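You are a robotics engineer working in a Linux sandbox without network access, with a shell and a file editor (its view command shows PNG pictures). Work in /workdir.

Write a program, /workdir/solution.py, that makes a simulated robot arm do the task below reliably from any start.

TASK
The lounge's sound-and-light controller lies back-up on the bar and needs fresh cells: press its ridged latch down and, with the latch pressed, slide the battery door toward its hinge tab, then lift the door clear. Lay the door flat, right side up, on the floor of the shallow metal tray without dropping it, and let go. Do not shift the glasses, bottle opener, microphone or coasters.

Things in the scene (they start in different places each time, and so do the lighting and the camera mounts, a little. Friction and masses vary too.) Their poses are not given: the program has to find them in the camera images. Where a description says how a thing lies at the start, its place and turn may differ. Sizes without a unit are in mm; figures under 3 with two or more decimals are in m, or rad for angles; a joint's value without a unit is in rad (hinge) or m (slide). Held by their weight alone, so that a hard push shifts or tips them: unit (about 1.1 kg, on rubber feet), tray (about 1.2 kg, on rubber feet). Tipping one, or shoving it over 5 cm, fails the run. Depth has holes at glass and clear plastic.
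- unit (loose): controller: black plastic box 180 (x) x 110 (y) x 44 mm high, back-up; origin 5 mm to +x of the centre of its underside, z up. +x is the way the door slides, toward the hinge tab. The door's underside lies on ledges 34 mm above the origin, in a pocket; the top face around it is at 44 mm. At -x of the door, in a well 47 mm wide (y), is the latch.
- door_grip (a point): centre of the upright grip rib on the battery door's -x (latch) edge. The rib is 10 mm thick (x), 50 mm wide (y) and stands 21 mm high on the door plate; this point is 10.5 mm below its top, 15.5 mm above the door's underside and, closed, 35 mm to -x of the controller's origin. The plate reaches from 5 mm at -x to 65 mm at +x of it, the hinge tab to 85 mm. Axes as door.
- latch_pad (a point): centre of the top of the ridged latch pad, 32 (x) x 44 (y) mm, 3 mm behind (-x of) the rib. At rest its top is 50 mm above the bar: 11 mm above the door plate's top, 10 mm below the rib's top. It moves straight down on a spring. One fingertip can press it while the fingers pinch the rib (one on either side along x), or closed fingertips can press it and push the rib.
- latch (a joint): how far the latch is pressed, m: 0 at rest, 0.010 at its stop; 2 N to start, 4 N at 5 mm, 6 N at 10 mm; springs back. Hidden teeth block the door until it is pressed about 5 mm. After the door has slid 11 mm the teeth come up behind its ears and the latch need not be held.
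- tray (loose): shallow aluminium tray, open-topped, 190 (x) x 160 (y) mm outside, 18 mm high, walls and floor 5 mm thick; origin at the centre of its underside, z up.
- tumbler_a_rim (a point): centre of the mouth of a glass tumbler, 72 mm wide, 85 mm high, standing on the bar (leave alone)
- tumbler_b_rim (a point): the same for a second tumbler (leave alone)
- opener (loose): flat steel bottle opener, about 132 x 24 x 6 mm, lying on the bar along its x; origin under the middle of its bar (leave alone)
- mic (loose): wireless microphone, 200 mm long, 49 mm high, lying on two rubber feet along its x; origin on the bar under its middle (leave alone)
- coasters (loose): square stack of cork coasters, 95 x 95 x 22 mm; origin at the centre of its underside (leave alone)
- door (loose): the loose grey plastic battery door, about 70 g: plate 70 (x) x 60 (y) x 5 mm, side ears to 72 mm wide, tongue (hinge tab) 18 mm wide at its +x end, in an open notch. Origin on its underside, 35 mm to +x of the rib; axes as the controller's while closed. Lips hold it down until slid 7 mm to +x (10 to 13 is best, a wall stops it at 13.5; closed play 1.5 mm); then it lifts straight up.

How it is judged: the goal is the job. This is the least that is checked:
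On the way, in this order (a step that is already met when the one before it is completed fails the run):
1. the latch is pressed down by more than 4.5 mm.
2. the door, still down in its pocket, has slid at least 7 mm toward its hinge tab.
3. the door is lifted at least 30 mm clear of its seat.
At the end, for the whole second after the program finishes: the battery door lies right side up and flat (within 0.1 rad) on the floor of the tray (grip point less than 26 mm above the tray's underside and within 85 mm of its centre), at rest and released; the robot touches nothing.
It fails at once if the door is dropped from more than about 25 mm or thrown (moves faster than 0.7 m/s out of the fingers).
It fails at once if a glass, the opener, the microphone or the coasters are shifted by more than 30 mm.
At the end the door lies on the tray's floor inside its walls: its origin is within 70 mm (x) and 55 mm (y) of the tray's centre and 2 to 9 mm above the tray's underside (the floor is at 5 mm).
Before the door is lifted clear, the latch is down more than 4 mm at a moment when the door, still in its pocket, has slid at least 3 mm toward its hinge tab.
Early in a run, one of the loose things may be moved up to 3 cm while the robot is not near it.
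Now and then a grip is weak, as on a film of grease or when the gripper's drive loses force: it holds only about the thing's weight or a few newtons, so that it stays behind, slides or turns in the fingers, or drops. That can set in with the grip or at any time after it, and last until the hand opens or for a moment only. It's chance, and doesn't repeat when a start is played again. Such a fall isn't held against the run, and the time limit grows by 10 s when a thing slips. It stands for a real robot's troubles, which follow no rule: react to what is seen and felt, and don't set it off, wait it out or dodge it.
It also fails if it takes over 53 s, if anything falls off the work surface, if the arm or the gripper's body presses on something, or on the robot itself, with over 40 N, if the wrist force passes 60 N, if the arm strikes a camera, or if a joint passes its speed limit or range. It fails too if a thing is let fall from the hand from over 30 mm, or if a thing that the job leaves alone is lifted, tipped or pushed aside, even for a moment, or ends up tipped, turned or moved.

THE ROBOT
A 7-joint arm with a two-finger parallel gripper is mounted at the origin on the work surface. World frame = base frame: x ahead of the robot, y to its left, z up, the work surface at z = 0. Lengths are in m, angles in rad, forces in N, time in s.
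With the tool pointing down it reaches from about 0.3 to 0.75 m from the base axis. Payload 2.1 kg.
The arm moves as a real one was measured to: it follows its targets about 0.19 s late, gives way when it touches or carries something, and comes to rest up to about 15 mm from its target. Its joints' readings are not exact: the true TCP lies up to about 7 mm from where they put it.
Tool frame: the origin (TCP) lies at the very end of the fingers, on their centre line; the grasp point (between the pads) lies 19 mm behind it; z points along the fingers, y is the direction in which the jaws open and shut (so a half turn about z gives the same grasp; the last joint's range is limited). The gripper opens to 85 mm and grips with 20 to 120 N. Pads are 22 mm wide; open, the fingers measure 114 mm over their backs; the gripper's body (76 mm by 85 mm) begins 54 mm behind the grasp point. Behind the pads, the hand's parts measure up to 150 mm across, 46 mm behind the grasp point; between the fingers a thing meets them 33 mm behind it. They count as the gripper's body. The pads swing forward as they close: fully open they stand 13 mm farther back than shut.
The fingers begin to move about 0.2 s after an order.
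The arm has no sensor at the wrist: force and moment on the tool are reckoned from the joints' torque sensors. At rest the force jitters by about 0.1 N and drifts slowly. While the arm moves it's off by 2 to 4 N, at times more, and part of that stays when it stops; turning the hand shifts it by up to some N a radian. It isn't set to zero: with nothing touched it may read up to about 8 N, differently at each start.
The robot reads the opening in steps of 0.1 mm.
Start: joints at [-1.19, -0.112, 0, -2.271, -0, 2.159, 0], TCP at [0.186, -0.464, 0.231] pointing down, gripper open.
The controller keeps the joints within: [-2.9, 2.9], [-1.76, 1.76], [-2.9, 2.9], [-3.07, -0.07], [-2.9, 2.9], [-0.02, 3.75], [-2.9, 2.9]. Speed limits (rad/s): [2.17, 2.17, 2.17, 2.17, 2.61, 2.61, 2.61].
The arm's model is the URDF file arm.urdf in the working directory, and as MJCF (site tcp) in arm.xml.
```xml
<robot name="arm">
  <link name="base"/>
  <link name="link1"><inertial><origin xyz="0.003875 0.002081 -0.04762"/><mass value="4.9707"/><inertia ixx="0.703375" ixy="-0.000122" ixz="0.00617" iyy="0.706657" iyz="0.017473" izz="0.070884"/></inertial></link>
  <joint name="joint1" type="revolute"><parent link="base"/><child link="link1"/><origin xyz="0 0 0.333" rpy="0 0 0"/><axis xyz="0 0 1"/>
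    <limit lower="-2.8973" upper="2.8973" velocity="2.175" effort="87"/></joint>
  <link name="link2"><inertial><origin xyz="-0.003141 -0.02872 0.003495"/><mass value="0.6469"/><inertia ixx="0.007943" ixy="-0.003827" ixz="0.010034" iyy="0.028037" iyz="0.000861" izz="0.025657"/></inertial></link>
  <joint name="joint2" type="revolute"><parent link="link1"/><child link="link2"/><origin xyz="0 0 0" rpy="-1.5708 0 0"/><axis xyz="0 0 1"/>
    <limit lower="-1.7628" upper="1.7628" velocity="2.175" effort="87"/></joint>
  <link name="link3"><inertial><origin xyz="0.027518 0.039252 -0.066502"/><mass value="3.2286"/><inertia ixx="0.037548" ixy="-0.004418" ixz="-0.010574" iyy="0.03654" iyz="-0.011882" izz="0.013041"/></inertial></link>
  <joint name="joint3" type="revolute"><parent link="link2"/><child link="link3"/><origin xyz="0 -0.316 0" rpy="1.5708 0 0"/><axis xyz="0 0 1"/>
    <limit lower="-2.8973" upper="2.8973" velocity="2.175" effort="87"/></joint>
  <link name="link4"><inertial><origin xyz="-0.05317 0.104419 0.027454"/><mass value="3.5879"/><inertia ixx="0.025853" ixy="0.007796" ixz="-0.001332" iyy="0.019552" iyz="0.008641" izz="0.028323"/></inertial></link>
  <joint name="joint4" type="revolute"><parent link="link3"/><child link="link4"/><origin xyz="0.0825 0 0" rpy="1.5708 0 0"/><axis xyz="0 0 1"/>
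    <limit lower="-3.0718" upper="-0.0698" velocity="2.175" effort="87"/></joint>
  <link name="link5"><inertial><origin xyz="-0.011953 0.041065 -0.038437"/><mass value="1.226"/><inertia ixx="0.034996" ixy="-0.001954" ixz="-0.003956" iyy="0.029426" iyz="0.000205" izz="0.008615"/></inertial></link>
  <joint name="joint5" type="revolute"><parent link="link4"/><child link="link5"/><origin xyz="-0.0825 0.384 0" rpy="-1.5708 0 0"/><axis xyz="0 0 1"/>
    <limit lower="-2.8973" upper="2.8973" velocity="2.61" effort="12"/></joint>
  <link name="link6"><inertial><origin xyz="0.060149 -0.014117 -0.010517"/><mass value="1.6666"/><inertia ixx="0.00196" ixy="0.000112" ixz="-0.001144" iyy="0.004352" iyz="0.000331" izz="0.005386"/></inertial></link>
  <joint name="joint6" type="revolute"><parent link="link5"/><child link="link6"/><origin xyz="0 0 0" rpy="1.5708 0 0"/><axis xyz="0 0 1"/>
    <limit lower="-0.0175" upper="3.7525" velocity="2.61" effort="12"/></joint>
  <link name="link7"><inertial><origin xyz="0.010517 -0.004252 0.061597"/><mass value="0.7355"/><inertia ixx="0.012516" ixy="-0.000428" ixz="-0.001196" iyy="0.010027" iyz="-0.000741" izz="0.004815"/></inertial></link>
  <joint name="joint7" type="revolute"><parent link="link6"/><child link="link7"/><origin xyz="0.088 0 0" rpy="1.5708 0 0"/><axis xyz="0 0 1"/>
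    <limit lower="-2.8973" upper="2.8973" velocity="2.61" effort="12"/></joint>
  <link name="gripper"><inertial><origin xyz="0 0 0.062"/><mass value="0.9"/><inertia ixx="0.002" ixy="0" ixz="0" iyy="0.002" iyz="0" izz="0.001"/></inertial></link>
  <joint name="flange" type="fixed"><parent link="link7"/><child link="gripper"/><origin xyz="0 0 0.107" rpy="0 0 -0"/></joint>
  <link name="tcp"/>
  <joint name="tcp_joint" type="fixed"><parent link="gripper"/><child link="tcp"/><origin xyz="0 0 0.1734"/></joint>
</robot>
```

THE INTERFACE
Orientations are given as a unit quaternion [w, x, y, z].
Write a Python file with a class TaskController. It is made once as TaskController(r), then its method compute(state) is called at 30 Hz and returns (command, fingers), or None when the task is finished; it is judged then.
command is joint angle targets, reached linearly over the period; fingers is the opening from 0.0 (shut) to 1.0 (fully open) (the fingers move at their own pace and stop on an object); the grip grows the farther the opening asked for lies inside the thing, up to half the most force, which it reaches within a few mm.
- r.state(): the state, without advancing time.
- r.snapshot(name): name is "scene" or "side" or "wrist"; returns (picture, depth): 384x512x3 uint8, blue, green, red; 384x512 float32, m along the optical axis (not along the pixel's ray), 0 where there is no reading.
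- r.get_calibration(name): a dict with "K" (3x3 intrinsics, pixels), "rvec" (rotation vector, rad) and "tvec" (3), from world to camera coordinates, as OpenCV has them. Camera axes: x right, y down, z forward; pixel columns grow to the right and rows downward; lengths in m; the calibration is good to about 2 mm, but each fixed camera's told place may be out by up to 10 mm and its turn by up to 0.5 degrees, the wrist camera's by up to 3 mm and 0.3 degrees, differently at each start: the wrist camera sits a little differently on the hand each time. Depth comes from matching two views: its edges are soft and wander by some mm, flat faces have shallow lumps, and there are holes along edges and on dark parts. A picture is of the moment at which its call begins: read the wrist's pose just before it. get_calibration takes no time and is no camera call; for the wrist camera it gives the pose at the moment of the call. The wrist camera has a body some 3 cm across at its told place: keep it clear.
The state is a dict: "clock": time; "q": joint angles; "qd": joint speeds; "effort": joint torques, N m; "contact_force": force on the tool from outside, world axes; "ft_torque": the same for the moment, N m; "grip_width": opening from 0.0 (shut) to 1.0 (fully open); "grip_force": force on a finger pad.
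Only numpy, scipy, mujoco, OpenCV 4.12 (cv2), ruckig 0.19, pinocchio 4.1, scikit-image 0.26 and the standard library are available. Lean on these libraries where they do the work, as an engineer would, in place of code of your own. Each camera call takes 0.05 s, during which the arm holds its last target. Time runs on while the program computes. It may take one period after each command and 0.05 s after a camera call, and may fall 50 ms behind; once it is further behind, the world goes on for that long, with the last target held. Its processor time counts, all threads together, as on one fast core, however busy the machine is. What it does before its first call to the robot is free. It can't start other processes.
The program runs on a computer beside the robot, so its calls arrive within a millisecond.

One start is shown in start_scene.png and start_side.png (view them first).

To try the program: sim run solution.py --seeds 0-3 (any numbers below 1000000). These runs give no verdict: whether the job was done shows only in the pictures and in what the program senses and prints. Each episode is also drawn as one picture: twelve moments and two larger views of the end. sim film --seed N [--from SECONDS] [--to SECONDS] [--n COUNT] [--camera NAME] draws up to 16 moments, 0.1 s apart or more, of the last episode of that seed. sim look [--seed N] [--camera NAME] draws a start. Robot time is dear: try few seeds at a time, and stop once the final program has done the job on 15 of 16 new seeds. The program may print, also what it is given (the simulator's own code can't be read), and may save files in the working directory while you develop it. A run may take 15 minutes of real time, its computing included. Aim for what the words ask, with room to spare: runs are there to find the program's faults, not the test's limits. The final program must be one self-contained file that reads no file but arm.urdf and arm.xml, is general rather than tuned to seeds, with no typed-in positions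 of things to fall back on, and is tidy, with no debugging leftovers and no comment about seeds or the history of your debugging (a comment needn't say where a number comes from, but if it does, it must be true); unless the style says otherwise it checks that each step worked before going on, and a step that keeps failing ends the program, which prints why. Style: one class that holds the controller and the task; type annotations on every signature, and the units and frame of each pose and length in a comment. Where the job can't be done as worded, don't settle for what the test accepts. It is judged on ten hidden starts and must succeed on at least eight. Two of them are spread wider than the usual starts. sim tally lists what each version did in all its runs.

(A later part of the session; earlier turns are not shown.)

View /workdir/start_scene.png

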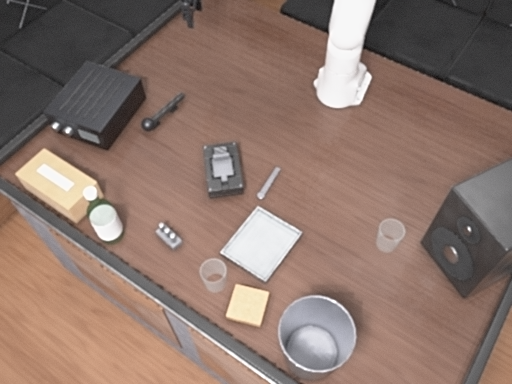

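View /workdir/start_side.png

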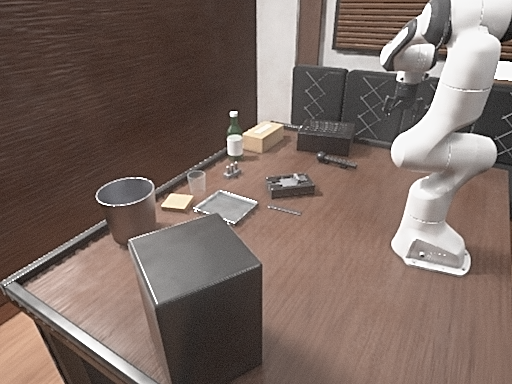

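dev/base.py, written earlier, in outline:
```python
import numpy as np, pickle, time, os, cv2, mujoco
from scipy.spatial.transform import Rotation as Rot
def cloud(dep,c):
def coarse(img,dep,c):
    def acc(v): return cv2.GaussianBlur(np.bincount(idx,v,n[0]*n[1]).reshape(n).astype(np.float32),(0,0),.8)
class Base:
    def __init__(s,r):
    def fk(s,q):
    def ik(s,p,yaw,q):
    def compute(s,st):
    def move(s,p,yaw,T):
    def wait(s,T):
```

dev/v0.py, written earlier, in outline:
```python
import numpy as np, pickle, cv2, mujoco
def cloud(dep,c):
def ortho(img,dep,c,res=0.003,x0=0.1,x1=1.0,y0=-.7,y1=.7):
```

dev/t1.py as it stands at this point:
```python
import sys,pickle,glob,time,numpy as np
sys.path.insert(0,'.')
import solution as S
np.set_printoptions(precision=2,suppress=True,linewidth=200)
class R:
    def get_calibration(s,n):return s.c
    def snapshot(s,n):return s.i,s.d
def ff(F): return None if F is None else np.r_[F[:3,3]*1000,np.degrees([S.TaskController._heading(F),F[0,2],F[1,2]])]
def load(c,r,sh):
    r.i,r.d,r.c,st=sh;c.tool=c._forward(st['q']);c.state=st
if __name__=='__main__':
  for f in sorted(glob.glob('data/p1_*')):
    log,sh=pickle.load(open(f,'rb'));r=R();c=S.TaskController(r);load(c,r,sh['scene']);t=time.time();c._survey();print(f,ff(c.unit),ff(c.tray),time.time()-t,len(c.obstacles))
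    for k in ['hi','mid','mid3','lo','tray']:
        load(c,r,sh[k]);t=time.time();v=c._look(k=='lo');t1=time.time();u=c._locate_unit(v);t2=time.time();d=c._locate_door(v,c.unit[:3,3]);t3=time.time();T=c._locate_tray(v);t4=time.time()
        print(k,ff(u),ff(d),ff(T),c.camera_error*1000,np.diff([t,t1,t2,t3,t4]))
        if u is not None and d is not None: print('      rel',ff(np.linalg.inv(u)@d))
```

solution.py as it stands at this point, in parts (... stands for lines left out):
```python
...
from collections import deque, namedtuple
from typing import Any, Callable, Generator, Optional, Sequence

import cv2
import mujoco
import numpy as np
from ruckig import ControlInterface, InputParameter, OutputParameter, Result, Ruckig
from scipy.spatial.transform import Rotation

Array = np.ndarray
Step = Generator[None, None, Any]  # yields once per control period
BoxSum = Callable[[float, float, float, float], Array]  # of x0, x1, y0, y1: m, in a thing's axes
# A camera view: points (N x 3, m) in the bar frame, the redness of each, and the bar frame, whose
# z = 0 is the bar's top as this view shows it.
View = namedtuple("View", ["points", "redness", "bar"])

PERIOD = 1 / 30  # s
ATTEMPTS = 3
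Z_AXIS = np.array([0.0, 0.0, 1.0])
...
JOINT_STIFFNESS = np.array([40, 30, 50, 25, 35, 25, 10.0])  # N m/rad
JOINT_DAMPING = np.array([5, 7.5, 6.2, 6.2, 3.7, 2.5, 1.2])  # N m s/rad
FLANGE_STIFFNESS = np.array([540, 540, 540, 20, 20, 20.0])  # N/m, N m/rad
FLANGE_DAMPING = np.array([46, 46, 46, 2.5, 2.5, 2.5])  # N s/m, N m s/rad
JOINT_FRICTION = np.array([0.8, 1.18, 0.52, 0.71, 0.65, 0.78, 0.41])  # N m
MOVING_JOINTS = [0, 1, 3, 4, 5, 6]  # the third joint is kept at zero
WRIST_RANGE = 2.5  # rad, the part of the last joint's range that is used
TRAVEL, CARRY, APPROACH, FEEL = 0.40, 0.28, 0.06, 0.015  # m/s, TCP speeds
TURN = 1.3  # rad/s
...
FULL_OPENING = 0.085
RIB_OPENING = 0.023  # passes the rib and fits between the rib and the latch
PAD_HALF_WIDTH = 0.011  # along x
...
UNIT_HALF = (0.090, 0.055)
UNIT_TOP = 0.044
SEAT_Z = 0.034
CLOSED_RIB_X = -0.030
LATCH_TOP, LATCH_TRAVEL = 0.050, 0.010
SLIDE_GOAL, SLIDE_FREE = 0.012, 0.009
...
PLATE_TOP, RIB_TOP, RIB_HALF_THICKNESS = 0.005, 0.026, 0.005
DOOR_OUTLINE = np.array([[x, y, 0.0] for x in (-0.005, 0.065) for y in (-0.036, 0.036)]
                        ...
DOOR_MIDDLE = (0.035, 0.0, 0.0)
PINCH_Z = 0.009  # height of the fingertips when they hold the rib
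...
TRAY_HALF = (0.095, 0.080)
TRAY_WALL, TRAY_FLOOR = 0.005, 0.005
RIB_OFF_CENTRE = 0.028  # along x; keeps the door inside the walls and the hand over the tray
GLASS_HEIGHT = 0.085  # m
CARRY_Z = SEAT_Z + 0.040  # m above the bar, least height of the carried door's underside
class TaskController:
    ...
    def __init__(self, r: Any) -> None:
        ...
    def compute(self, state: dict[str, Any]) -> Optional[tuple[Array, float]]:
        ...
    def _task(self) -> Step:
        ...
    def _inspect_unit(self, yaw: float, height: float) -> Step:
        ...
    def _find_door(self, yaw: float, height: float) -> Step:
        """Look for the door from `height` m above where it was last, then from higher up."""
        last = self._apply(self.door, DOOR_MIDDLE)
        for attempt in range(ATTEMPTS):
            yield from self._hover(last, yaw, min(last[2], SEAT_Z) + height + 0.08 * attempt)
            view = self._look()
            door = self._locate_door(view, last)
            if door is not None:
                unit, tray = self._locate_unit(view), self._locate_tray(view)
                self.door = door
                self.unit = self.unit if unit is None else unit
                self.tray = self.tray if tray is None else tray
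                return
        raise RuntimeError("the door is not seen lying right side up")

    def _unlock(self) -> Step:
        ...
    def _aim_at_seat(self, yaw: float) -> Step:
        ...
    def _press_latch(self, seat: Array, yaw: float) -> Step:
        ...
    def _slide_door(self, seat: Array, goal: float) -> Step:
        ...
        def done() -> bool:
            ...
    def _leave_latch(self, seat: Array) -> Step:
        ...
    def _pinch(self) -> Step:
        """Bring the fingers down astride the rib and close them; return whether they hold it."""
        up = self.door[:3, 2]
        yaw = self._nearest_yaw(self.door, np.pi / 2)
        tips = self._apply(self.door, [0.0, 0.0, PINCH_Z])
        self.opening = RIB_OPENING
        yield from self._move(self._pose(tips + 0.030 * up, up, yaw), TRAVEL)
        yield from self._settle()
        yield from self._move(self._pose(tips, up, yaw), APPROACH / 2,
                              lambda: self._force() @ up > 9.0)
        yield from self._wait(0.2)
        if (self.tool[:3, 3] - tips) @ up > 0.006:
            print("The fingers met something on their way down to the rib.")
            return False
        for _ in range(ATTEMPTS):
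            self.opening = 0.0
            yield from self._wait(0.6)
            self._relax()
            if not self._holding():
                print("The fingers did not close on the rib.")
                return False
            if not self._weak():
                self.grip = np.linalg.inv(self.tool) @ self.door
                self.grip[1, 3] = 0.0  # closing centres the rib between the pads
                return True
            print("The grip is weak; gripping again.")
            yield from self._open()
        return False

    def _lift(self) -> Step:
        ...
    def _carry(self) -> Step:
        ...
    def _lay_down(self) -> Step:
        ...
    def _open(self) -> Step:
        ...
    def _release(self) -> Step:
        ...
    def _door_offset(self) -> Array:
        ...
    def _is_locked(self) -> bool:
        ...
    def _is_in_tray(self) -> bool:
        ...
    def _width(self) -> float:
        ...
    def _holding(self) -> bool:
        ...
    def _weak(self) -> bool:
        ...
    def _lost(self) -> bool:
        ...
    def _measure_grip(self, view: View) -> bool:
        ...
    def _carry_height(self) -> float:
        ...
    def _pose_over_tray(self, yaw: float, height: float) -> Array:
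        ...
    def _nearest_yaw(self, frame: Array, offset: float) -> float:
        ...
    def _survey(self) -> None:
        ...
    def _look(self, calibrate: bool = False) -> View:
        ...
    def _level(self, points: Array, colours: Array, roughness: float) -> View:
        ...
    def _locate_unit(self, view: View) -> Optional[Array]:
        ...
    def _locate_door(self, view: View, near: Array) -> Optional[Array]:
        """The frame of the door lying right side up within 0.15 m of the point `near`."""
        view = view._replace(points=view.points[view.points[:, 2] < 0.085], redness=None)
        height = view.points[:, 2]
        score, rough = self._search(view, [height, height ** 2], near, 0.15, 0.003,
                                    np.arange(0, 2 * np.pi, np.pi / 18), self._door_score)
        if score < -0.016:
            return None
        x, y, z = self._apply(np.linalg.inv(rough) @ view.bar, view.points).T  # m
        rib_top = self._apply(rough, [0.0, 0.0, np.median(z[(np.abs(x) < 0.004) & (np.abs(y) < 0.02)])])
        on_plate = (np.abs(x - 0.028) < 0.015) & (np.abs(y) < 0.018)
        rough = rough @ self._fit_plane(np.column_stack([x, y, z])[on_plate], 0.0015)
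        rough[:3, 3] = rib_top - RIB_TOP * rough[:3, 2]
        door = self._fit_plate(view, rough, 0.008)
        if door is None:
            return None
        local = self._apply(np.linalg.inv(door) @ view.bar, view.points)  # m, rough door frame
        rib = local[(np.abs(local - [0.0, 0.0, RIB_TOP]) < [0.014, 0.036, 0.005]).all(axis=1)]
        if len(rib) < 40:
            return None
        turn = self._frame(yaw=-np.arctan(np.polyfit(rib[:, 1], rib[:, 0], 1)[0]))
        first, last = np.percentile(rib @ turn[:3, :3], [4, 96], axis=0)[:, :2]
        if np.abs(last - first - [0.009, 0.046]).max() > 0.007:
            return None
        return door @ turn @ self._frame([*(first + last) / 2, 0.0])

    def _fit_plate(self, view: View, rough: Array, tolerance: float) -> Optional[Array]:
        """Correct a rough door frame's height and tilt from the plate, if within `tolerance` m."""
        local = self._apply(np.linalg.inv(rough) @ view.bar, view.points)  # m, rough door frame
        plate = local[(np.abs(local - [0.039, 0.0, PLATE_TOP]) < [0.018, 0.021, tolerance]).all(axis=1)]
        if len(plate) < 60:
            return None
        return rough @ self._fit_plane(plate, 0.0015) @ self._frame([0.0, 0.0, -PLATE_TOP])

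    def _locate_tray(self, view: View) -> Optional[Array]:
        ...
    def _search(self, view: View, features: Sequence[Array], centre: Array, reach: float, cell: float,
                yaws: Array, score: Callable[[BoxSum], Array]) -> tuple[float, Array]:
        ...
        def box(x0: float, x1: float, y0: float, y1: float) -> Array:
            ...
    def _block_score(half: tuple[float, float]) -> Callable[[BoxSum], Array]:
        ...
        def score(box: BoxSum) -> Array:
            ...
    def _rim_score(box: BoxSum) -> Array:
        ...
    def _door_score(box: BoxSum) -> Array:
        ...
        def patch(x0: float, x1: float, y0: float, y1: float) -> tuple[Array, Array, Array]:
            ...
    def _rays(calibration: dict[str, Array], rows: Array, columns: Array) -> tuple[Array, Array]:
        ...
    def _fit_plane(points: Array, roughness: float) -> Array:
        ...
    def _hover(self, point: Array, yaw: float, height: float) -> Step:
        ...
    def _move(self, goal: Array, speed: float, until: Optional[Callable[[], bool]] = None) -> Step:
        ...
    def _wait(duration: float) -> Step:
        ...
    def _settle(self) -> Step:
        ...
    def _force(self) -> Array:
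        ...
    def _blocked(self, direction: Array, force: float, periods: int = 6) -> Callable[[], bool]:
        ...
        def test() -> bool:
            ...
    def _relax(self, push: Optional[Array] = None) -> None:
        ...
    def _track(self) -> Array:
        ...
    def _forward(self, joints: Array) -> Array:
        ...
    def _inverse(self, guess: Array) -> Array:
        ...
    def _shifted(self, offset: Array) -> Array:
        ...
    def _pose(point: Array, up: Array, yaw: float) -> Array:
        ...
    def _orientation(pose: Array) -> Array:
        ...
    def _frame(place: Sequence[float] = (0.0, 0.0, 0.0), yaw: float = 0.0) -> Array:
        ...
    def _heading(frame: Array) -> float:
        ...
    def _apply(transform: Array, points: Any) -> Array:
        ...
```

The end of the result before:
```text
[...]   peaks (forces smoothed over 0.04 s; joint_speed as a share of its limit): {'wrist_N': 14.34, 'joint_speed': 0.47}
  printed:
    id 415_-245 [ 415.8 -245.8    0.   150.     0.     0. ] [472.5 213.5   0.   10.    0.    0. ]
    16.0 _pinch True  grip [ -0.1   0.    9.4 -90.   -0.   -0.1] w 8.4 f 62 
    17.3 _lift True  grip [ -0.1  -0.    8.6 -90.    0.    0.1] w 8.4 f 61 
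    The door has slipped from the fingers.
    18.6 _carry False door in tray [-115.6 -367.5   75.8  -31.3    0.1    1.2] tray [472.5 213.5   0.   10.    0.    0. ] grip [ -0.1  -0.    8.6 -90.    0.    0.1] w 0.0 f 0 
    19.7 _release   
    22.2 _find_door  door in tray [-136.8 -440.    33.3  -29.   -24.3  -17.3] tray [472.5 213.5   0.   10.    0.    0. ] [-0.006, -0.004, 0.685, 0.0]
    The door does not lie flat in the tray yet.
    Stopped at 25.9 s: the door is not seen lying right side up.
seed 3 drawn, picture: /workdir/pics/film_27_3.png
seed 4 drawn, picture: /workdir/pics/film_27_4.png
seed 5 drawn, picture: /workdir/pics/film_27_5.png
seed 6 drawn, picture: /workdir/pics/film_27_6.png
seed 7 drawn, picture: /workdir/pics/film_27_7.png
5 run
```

```bash
cd /workdir; mkdir -p keep; for k in 415_-245 541_-242 435_-267 584_99 474_234; do cp data/r_$k.pkl keep/d_$k.pkl; done; cat > dev/v5.py <<'E'
import sys;sys.path.insert(0,'dev')
from base import *
from v0 import hm
a=[];b=[]
for f,n in zip(sys.argv[1::2],sys.argv[2::2]):
    log,sh=pickle.load(open(f,'rb'));sh=[s for s in sh if s[4]=='_find_door'][:int(n)]
    for i,d,c,st,_ in sh: Z=cloud(d,c)[...,2];Z[d==0]=-1;a.append(i[:300,60:450]);b.append(hm(Z,-.01,.09)[:300,60:450])
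cv2.imwrite('pics/z.png',np.vstack([np.hstack(a),np.hstack(b)]))
E
python dev/v5.py keep/d_415_-245.pkl 4 keep/d_541_-242.pkl 1
```

View /workdir/pics/z.png

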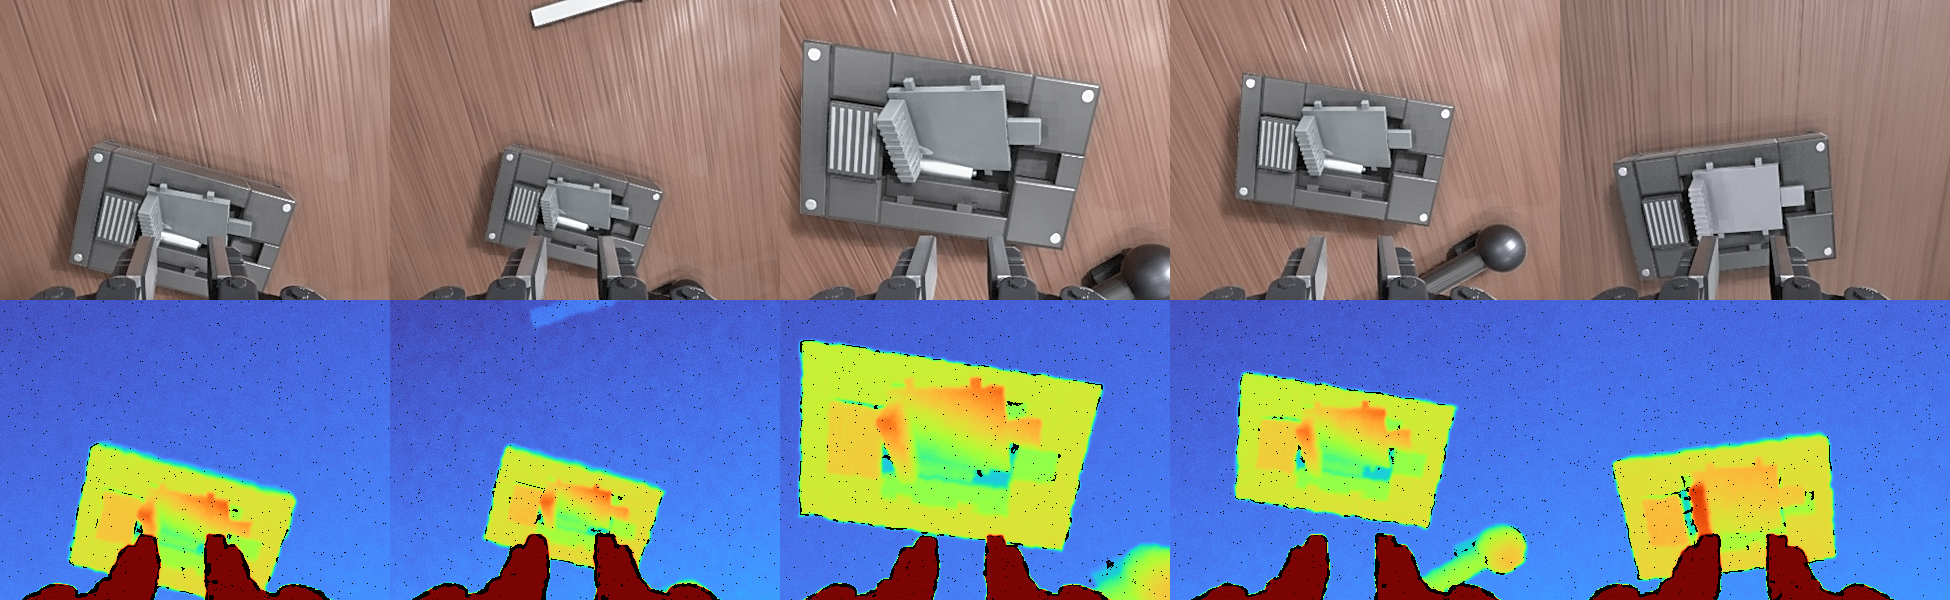

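```bash
cd /workdir; cat > dev/t4.py <<'E'
from t1 import *
import sys
def tr(fr,ev,arg):
    if fr.f_code.co_name!='_locate_door':return None
    def loc(fr,ev,arg):
        if ev=='return':
            L=fr.f_locals;print('  score',round(L['score'],4),'rough',ff(L['rough']),'n',len(L.get('rib',[])),'ext',(L['last']-L['first'])*1000 if 'last' in L else None,'->',ff(arg))
        return loc
    return loc
for f in sorted(glob.glob(sys.argv[1])):
    log,sh=pickle.load(open(f,'rb'));r=R();c=S.TaskController(r);print(f)
    for s in sh[1:]:
        if s[4] in('_lift','_carry'):continue
        l=[l for l in log if l['clock']>s[3]['clock']+.01][:1] or log[-1:]
        load(c,r,s[:4]);v=c._look();print(round(s[3]['clock'],1),s[4][:6],end='');sys.settrace(tr);c._locate_door(v,l[0]['door'][:3,3]);sys.settrace(None)
E
python dev/t4.py 'keep/d_*'
```

```text
keep/d_415_-245.pkl
1.8 _inspe  score -0.0056 rough [ 405.96 -247.96   37.57  -30.      0.09    1.39] n 138 ext [ 8.22 41.95] -> [ 406.1  -247.91   37.68  -28.43   -0.01    1.37]
3.1 _aim_a  score -0.0093 rough [ 410.62 -240.09   37.07  -29.99   -0.42    0.97] n 471 ext [ 9.61 45.09] -> [ 406.37 -243.68   37.27  -27.81   -0.44    1.13]
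12.6 _inspe  score -0.0037 rough [ 412.07 -248.97   36.65  -30.      0.35    0.91] n 360 ext [ 9.64 43.9 ] -> [ 414.71 -249.5    36.84  -27.73   -0.04    1.35]
21.0 _find_  score -0.005 rough [ 415.62 -231.99   38.55  -13.74  -20.07  -22.61] n 112 ext [20.71 26.74] -> None
22.2 _find_  score -0.005 rough [ 416.35 -237.4    39.41  -13.77  -20.17  -22.73] n 105 ext [17.42 50.28] -> None
23.6 _find_  score -0.004 rough [ 414.79 -232.49   35.79   -4.79  -21.16  -23.28] n 401 ext [18.7  49.21] -> None
24.7 _find_  score -0.0033 rough [ 413.19 -239.81   33.77  -14.04  -20.71  -23.21] n 246 ext [18.36 55.82] -> None
25.9 _find_  score -0.0061 rough [ 412.08 -240.81   34.23   -5.26  -21.68  -24.64] n 132 ext [19.37 56.25] -> None
keep/d_435_-267.pkl
1.9 _inspe  score -0.0051 rough [ 408.29 -256.41   35.76  -20.01    0.71    0.82] n 159 ext [ 9.04 44.52] -> [ 409.59 -253.86   36.35  -21.68    0.53    1.32]
3.1 _aim_a  score -0.01 rough [ 414.42 -249.05   35.52  -20.      0.04    0.73] n 442 ext [ 9.39 45.47] -> [ 411.39 -249.15   35.72  -20.95   -0.43    0.73]
12.5 _inspe  score -0.0029 rough [ 423.22 -255.36   35.36  -20.      0.18    1.08] n 349 ext [ 9.22 44.48] -> [ 424.05 -255.28   35.52  -21.33    0.09    0.86]
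20.8 _find_  score -0.0037 rough [ 421.92 -255.02   40.23  -20.26   -7.06   -6.81] n 189 ext [ 9.66 45.18] -> [ 425.41 -251.1    41.69  -22.62   -6.34   -6.58]
21.9 _find_  score -0.0026 rough [ 423.74 -247.66   40.75  -20.24   -6.77   -6.85] n 388 ext [10.03 45.43] -> [ 425.35 -249.29   41.08  -22.25   -6.32   -6.73]
33.5 _find_  score -0.0043 rough [489.38 274.33   6.34 -20.    -1.15   0.65] n 189 ext [ 9.   42.87] -> [490.04 274.47   6.48 -14.96  -1.3    0.58]
keep/d_474_234.pkl
2.9 _inspe  score -0.0058 rough [454.5  236.31  39.02  -9.98  -2.09   1.2 ] n 152 ext [ 8.64 44.48] -> [454.59 239.43  39.46 -14.29  -0.98   0.99]
4.2 _aim_a  score -0.0077 rough [452.9  243.42  38.91 -20.    -1.27   0.27] n 466 ext [ 9.37 44.43] -> [451.25 243.    39.05 -13.05  -1.13   0.53]
13.8 _inspe  score -0.004 rough [464.75 244.77  39.77 -10.    -1.19   0.66] n 355 ext [ 9.49 44.43] -> [463.23 240.82  40.15 -11.38  -0.74   0.34]
22.2 _find_  score -0.0054 rough [518.19  72.1    4.57 -10.     0.03   0.31] n 135 ext [ 9.28 44.86] -> [520.22  70.18   5.45 -11.04  -0.27   0.87]
23.4 _find_  score -0.0042 rough [521.64  75.52   5.39 -10.    -0.41   0.57] n 376 ext [ 9.77 44.68] -> [520.93  74.36   5.78 -10.1   -0.57   0.43]
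33.4 _find_  score -0.0042 rough [583.64 -58.79  11.63  -0.    -0.18   1.06] n 197 ext [ 9.24 44.66] -> [586.13 -59.96  12.06  -4.6   -0.28   0.86]
keep/d_541_-242.pkl
2.1 _inspe  score -0.0052 rough [ 512.25 -249.27   39.42   10.01   -0.69    1.24] n 152 ext [ 8.15 44.12] -> [ 512.58 -252.21   40.3     9.68    0.14    1.52]
3.4 _aim_a  score -0.0071 rough [ 514.56 -245.95   39.12   10.01   -0.5     1.34] n 473 ext [ 9.72 44.75] -> [ 513.4  -248.7    39.51    8.8    -0.2     1.36]
13.0 _inspe  score -0.0028 rough [ 524.73 -250.7    38.76    9.99    0.17    1.15] n 346 ext [ 8.88 43.85] -> [ 524.86 -249.18   38.67    9.23   -0.13    1.41]
21.6 _find_  score -0.0026 rough [ 519.94 -241.78   46.17    9.75   -1.37  -10.18] n 143 ext [ 9.08 37.76] -> None
22.8 _find_  score -0.0055 rough [ 519.49 -247.32   45.09    9.85   -0.68   -8.6 ] n 90 ext [ 7.57 47.36] -> [ 521.   -243.87   47.37    4.64   -0.97   -8.12]
24.2 _find_  score -0.0022 rough [ 519.26 -240.2    44.56    9.76   -1.3    -9.89] n 396 ext [ 9.83 44.83] -> [ 520.54 -237.28   45.08    7.72   -1.32   -9.59]
35.1 _find_  score -0.0028 rough [529.35 180.1    9.42  -9.99  -0.88   0.9 ] n 200 ext [ 9.32 43.98] -> [529.87 181.54   9.86 -10.08  -0.45   1.04]
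keep/d_584_99.pkl
2.8 _inspe  score -0.006 rough [567.1  110.08  36.74 -39.99  -1.17   1.67] n 137 ext [ 6.93 43.12] -> [569.02 112.64  37.06 -44.74  -1.39   1.08]
4.0 _aim_a  score -0.0074 rough [568.44 116.82  36.08 -40.    -0.65   0.94] n 468 ext [ 9.87 44.21] -> [566.64 116.33  36.37 -42.62  -0.78   0.91]
13.4 _inspe  score -0.0036 rough [579.92 110.05  37.07 -40.    -0.78   0.57] n 330 ext [ 8.86 44.28] -> [578.72 108.23  37.12 -42.29  -1.04   0.98]
21.3 _find_  score -0.0042 rough [580.06  80.17  46.48 -40.    -0.61   0.76] n 191 ext [ 9.41 44.68] -> [578.99  74.39  47.06 -38.66  -0.72   0.87]
22.5 _find_  score -0.0033 rough [578.92  76.3   46.96 -40.    -0.46   0.83] n 408 ext [ 9.75 44.98] -> [579.7   76.97  47.23 -39.35  -0.38   0.71]
33.7 _find_  score -0.0033 rough [ 612.45 -257.07    9.8   -10.      0.06    1.03] n 204 ext [ 9.49 44.09] -> [ 612.42 -258.99   10.15  -10.69   -0.01    1.06]
```

```bash
cd /workdir; python - <<'E'
s=open('solution.py').read()
def rep(a,b):
    global s
    assert s.count(a)==1,a
    s=s.replace(a,b)
def between(a,b,new):
    global s
    i=s.index(a);j=s.index(b,i);s=s[:i]+new+s[j:]
between("        if door is None:\n            return None\n        local","    def _fit_plate",'''        return None if door is None else self._fit_rib(view, door)

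    def _fit_rib(self, view: View, rough: Array) -> Optional[Array]:
        """Correct a rough door frame's place and heading from the top of the rib."""
        local = self._apply(np.linalg.inv(rough) @ view.bar, view.points)  # m, rough door frame
        top = local[(np.abs(local - [0.0, 0.0, RIB_TOP]) < [0.018, 0.036, 0.005]).all(axis=1)]
        # Only the edge that faces the plate is sure to have nothing else at its height.
        slices = [top[np.abs(top[:, 1] - y) < 0.003] for y in np.arange(-0.02, 0.021, 0.004)]
        edge = np.array([part[np.argmax(part[:, 0])] for part in slices if len(part) > 3])
        if len(edge) < 7:
            return None
        slope, offset = theilslopes(edge[:, 0], edge[:, 1], method="joint")[:2]
        rib = top[np.abs(top[:, 0] - slope * top[:, 1] - offset + RIB_HALF_THICKNESS) < 0.007]
        turn = self._frame(yaw=-np.arctan(np.polyfit(rib[:, 1], rib[:, 0], 1)[0]))
        first, last = np.percentile(rib @ turn[:3, :3], [4, 96], axis=0)[:, :2]
        if (np.abs(last - first - [0.009, 0.046]) > [0.005, 0.010]).any():
            return None
        return rough @ turn @ self._frame([*(first + last) / 2, 0.0])

''')
rep("import Rotation\n","import Rotation\nfrom scipy.stats import theilslopes\n")
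rep("""        last = self._apply(self.door, DOOR_MIDDLE)
""","""        last = self._apply(self.door, DOOR_MIDDLE)
        self.opening = FULL_OPENING
""")
rep("""        if (self.tool[:3, 3] - tips) @ up > 0.006:""","""        if (self.tool[:3, 3] - tips) @ up > 0.009:""")
open('solution.py','w').write(s)
E
sed -i "s/!='_locate_door'/!='_fit_rib'/; s/'  score',round(L\['score'\],4),//" dev/t4.py; python dev/t4.py 'keep/d_*' | cut -c1-12,60-
```

```text
keep/d_415_-
1.8 _inspero 1.37] n 138 ext [ 8.22 41.95] -> [ 406.1  -247.91   37.68  -28.43   -0.01    1.37]
3.1 _aim_aro 1.13] n 471 ext [ 9.61 45.09] -> [ 406.37 -243.68   37.27  -27.81   -0.44    1.13]
12.6 _insper  1.35] n 360 ext [ 9.64 43.9 ] -> [ 414.71 -249.5    36.84  -27.73   -0.04    1.35]
21.0 _find_r-22.22] n 87 ext [11.13 27.61] -> None
22.2 _find_r-21.45] n 91 ext [11.34 49.76] -> [ 414.06 -244.85   34.57  -20.26  -21.1   -21.45]
23.6 _find_r-22.51] n 336 ext [10.22 51.34] -> [ 413.72 -239.52   31.98  -18.39  -21.25  -22.51]
24.7 _find_r-23.22] n 192 ext [11.09 56.62] -> None
25.9 _find_r-24.28] n 118 ext [10.59 56.6 ] -> None
keep/d_435_-
1.9 _inspero 1.32] n 159 ext [ 9.04 44.52] -> [ 409.59 -253.86   36.35  -21.68    0.53    1.32]
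3.1 _aim_aro 0.73] n 442 ext [ 9.39 45.47] -> [ 411.39 -249.15   35.72  -20.95   -0.43    0.73]
12.5 _insper  0.86] n 349 ext [ 9.22 44.48] -> [ 424.05 -255.28   35.52  -21.33    0.09    0.86]
20.8 _find_r -6.58] n 189 ext [ 9.66 45.18] -> [ 425.41 -251.1    41.69  -22.62   -6.34   -6.58]
21.9 _find_r -6.73] n 388 ext [10.03 45.43] -> [ 425.35 -249.29   41.08  -22.25   -6.32   -6.73]
33.5 _find_r] n 189 ext [ 9.   42.87] -> [490.04 274.47   6.48 -14.96  -1.3    0.58]
keep/d_474_2
2.9 _inspero n 152 ext [ 8.64 44.48] -> [454.59 239.43  39.46 -14.29  -0.98   0.99]
4.2 _aim_aro n 466 ext [ 9.37 44.43] -> [451.25 243.    39.05 -13.05  -1.13   0.53]
13.8 _insper] n 355 ext [ 9.49 44.43] -> [463.23 240.82  40.15 -11.38  -0.74   0.34]
22.2 _find_r] n 135 ext [ 9.28 44.86] -> [520.22  70.18   5.45 -11.04  -0.27   0.87]
23.4 _find_r] n 376 ext [ 9.77 44.68] -> [520.93  74.36   5.78 -10.1   -0.57   0.43]
33.4 _find_r] n 197 ext [ 9.24 44.66] -> [586.13 -59.96  12.06  -4.6   -0.28   0.86]
keep/d_541_-
2.1 _inspero 1.52] n 152 ext [ 8.15 44.12] -> [ 512.58 -252.21   40.3     9.68    0.14    1.52]
3.4 _aim_aro 1.36] n 473 ext [ 9.72 44.75] -> [ 513.4  -248.7    39.51    8.8    -0.2     1.36]
13.0 _insper  1.41] n 346 ext [ 8.88 43.85] -> [ 524.86 -249.18   38.67    9.23   -0.13    1.41]
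21.6 _find_r -9.5 ] n 143 ext [ 9.08 37.76] -> [ 520.47 -235.62   47.6     7.47   -0.78   -9.5 ]
22.8 _find_r -8.12] n 90 ext [ 7.57 47.36] -> [ 521.   -243.87   47.37    4.64   -0.97   -8.12]
24.2 _find_r -9.59] n 396 ext [ 9.83 44.83] -> [ 520.54 -237.28   45.08    7.72   -1.32   -9.59]
35.1 _find_r] n 200 ext [ 9.32 43.98] -> [529.87 181.54   9.86 -10.08  -0.45   1.04]
keep/d_584_9
2.8 _inspero n 137 ext [ 6.93 43.12] -> [569.02 112.64  37.06 -44.74  -1.39   1.08]
4.0 _aim_aro n 468 ext [ 9.87 44.21] -> [566.64 116.33  36.37 -42.62  -0.78   0.91]
13.4 _insper] n 330 ext [ 8.86 44.28] -> [578.72 108.23  37.12 -42.29  -1.04   0.98]
21.3 _find_r] n 191 ext [ 9.41 44.68] -> [578.99  74.39  47.06 -38.66  -0.72   0.87]
22.5 _find_r] n 408 ext [ 9.75 44.98] -> [579.7   76.97  47.23 -39.35  -0.38   0.71]
33.7 _find_r  1.06] n 201 ext [ 9.53 44.18] -> [ 612.5  -258.95   10.15  -10.27   -0.01    1.06]
```

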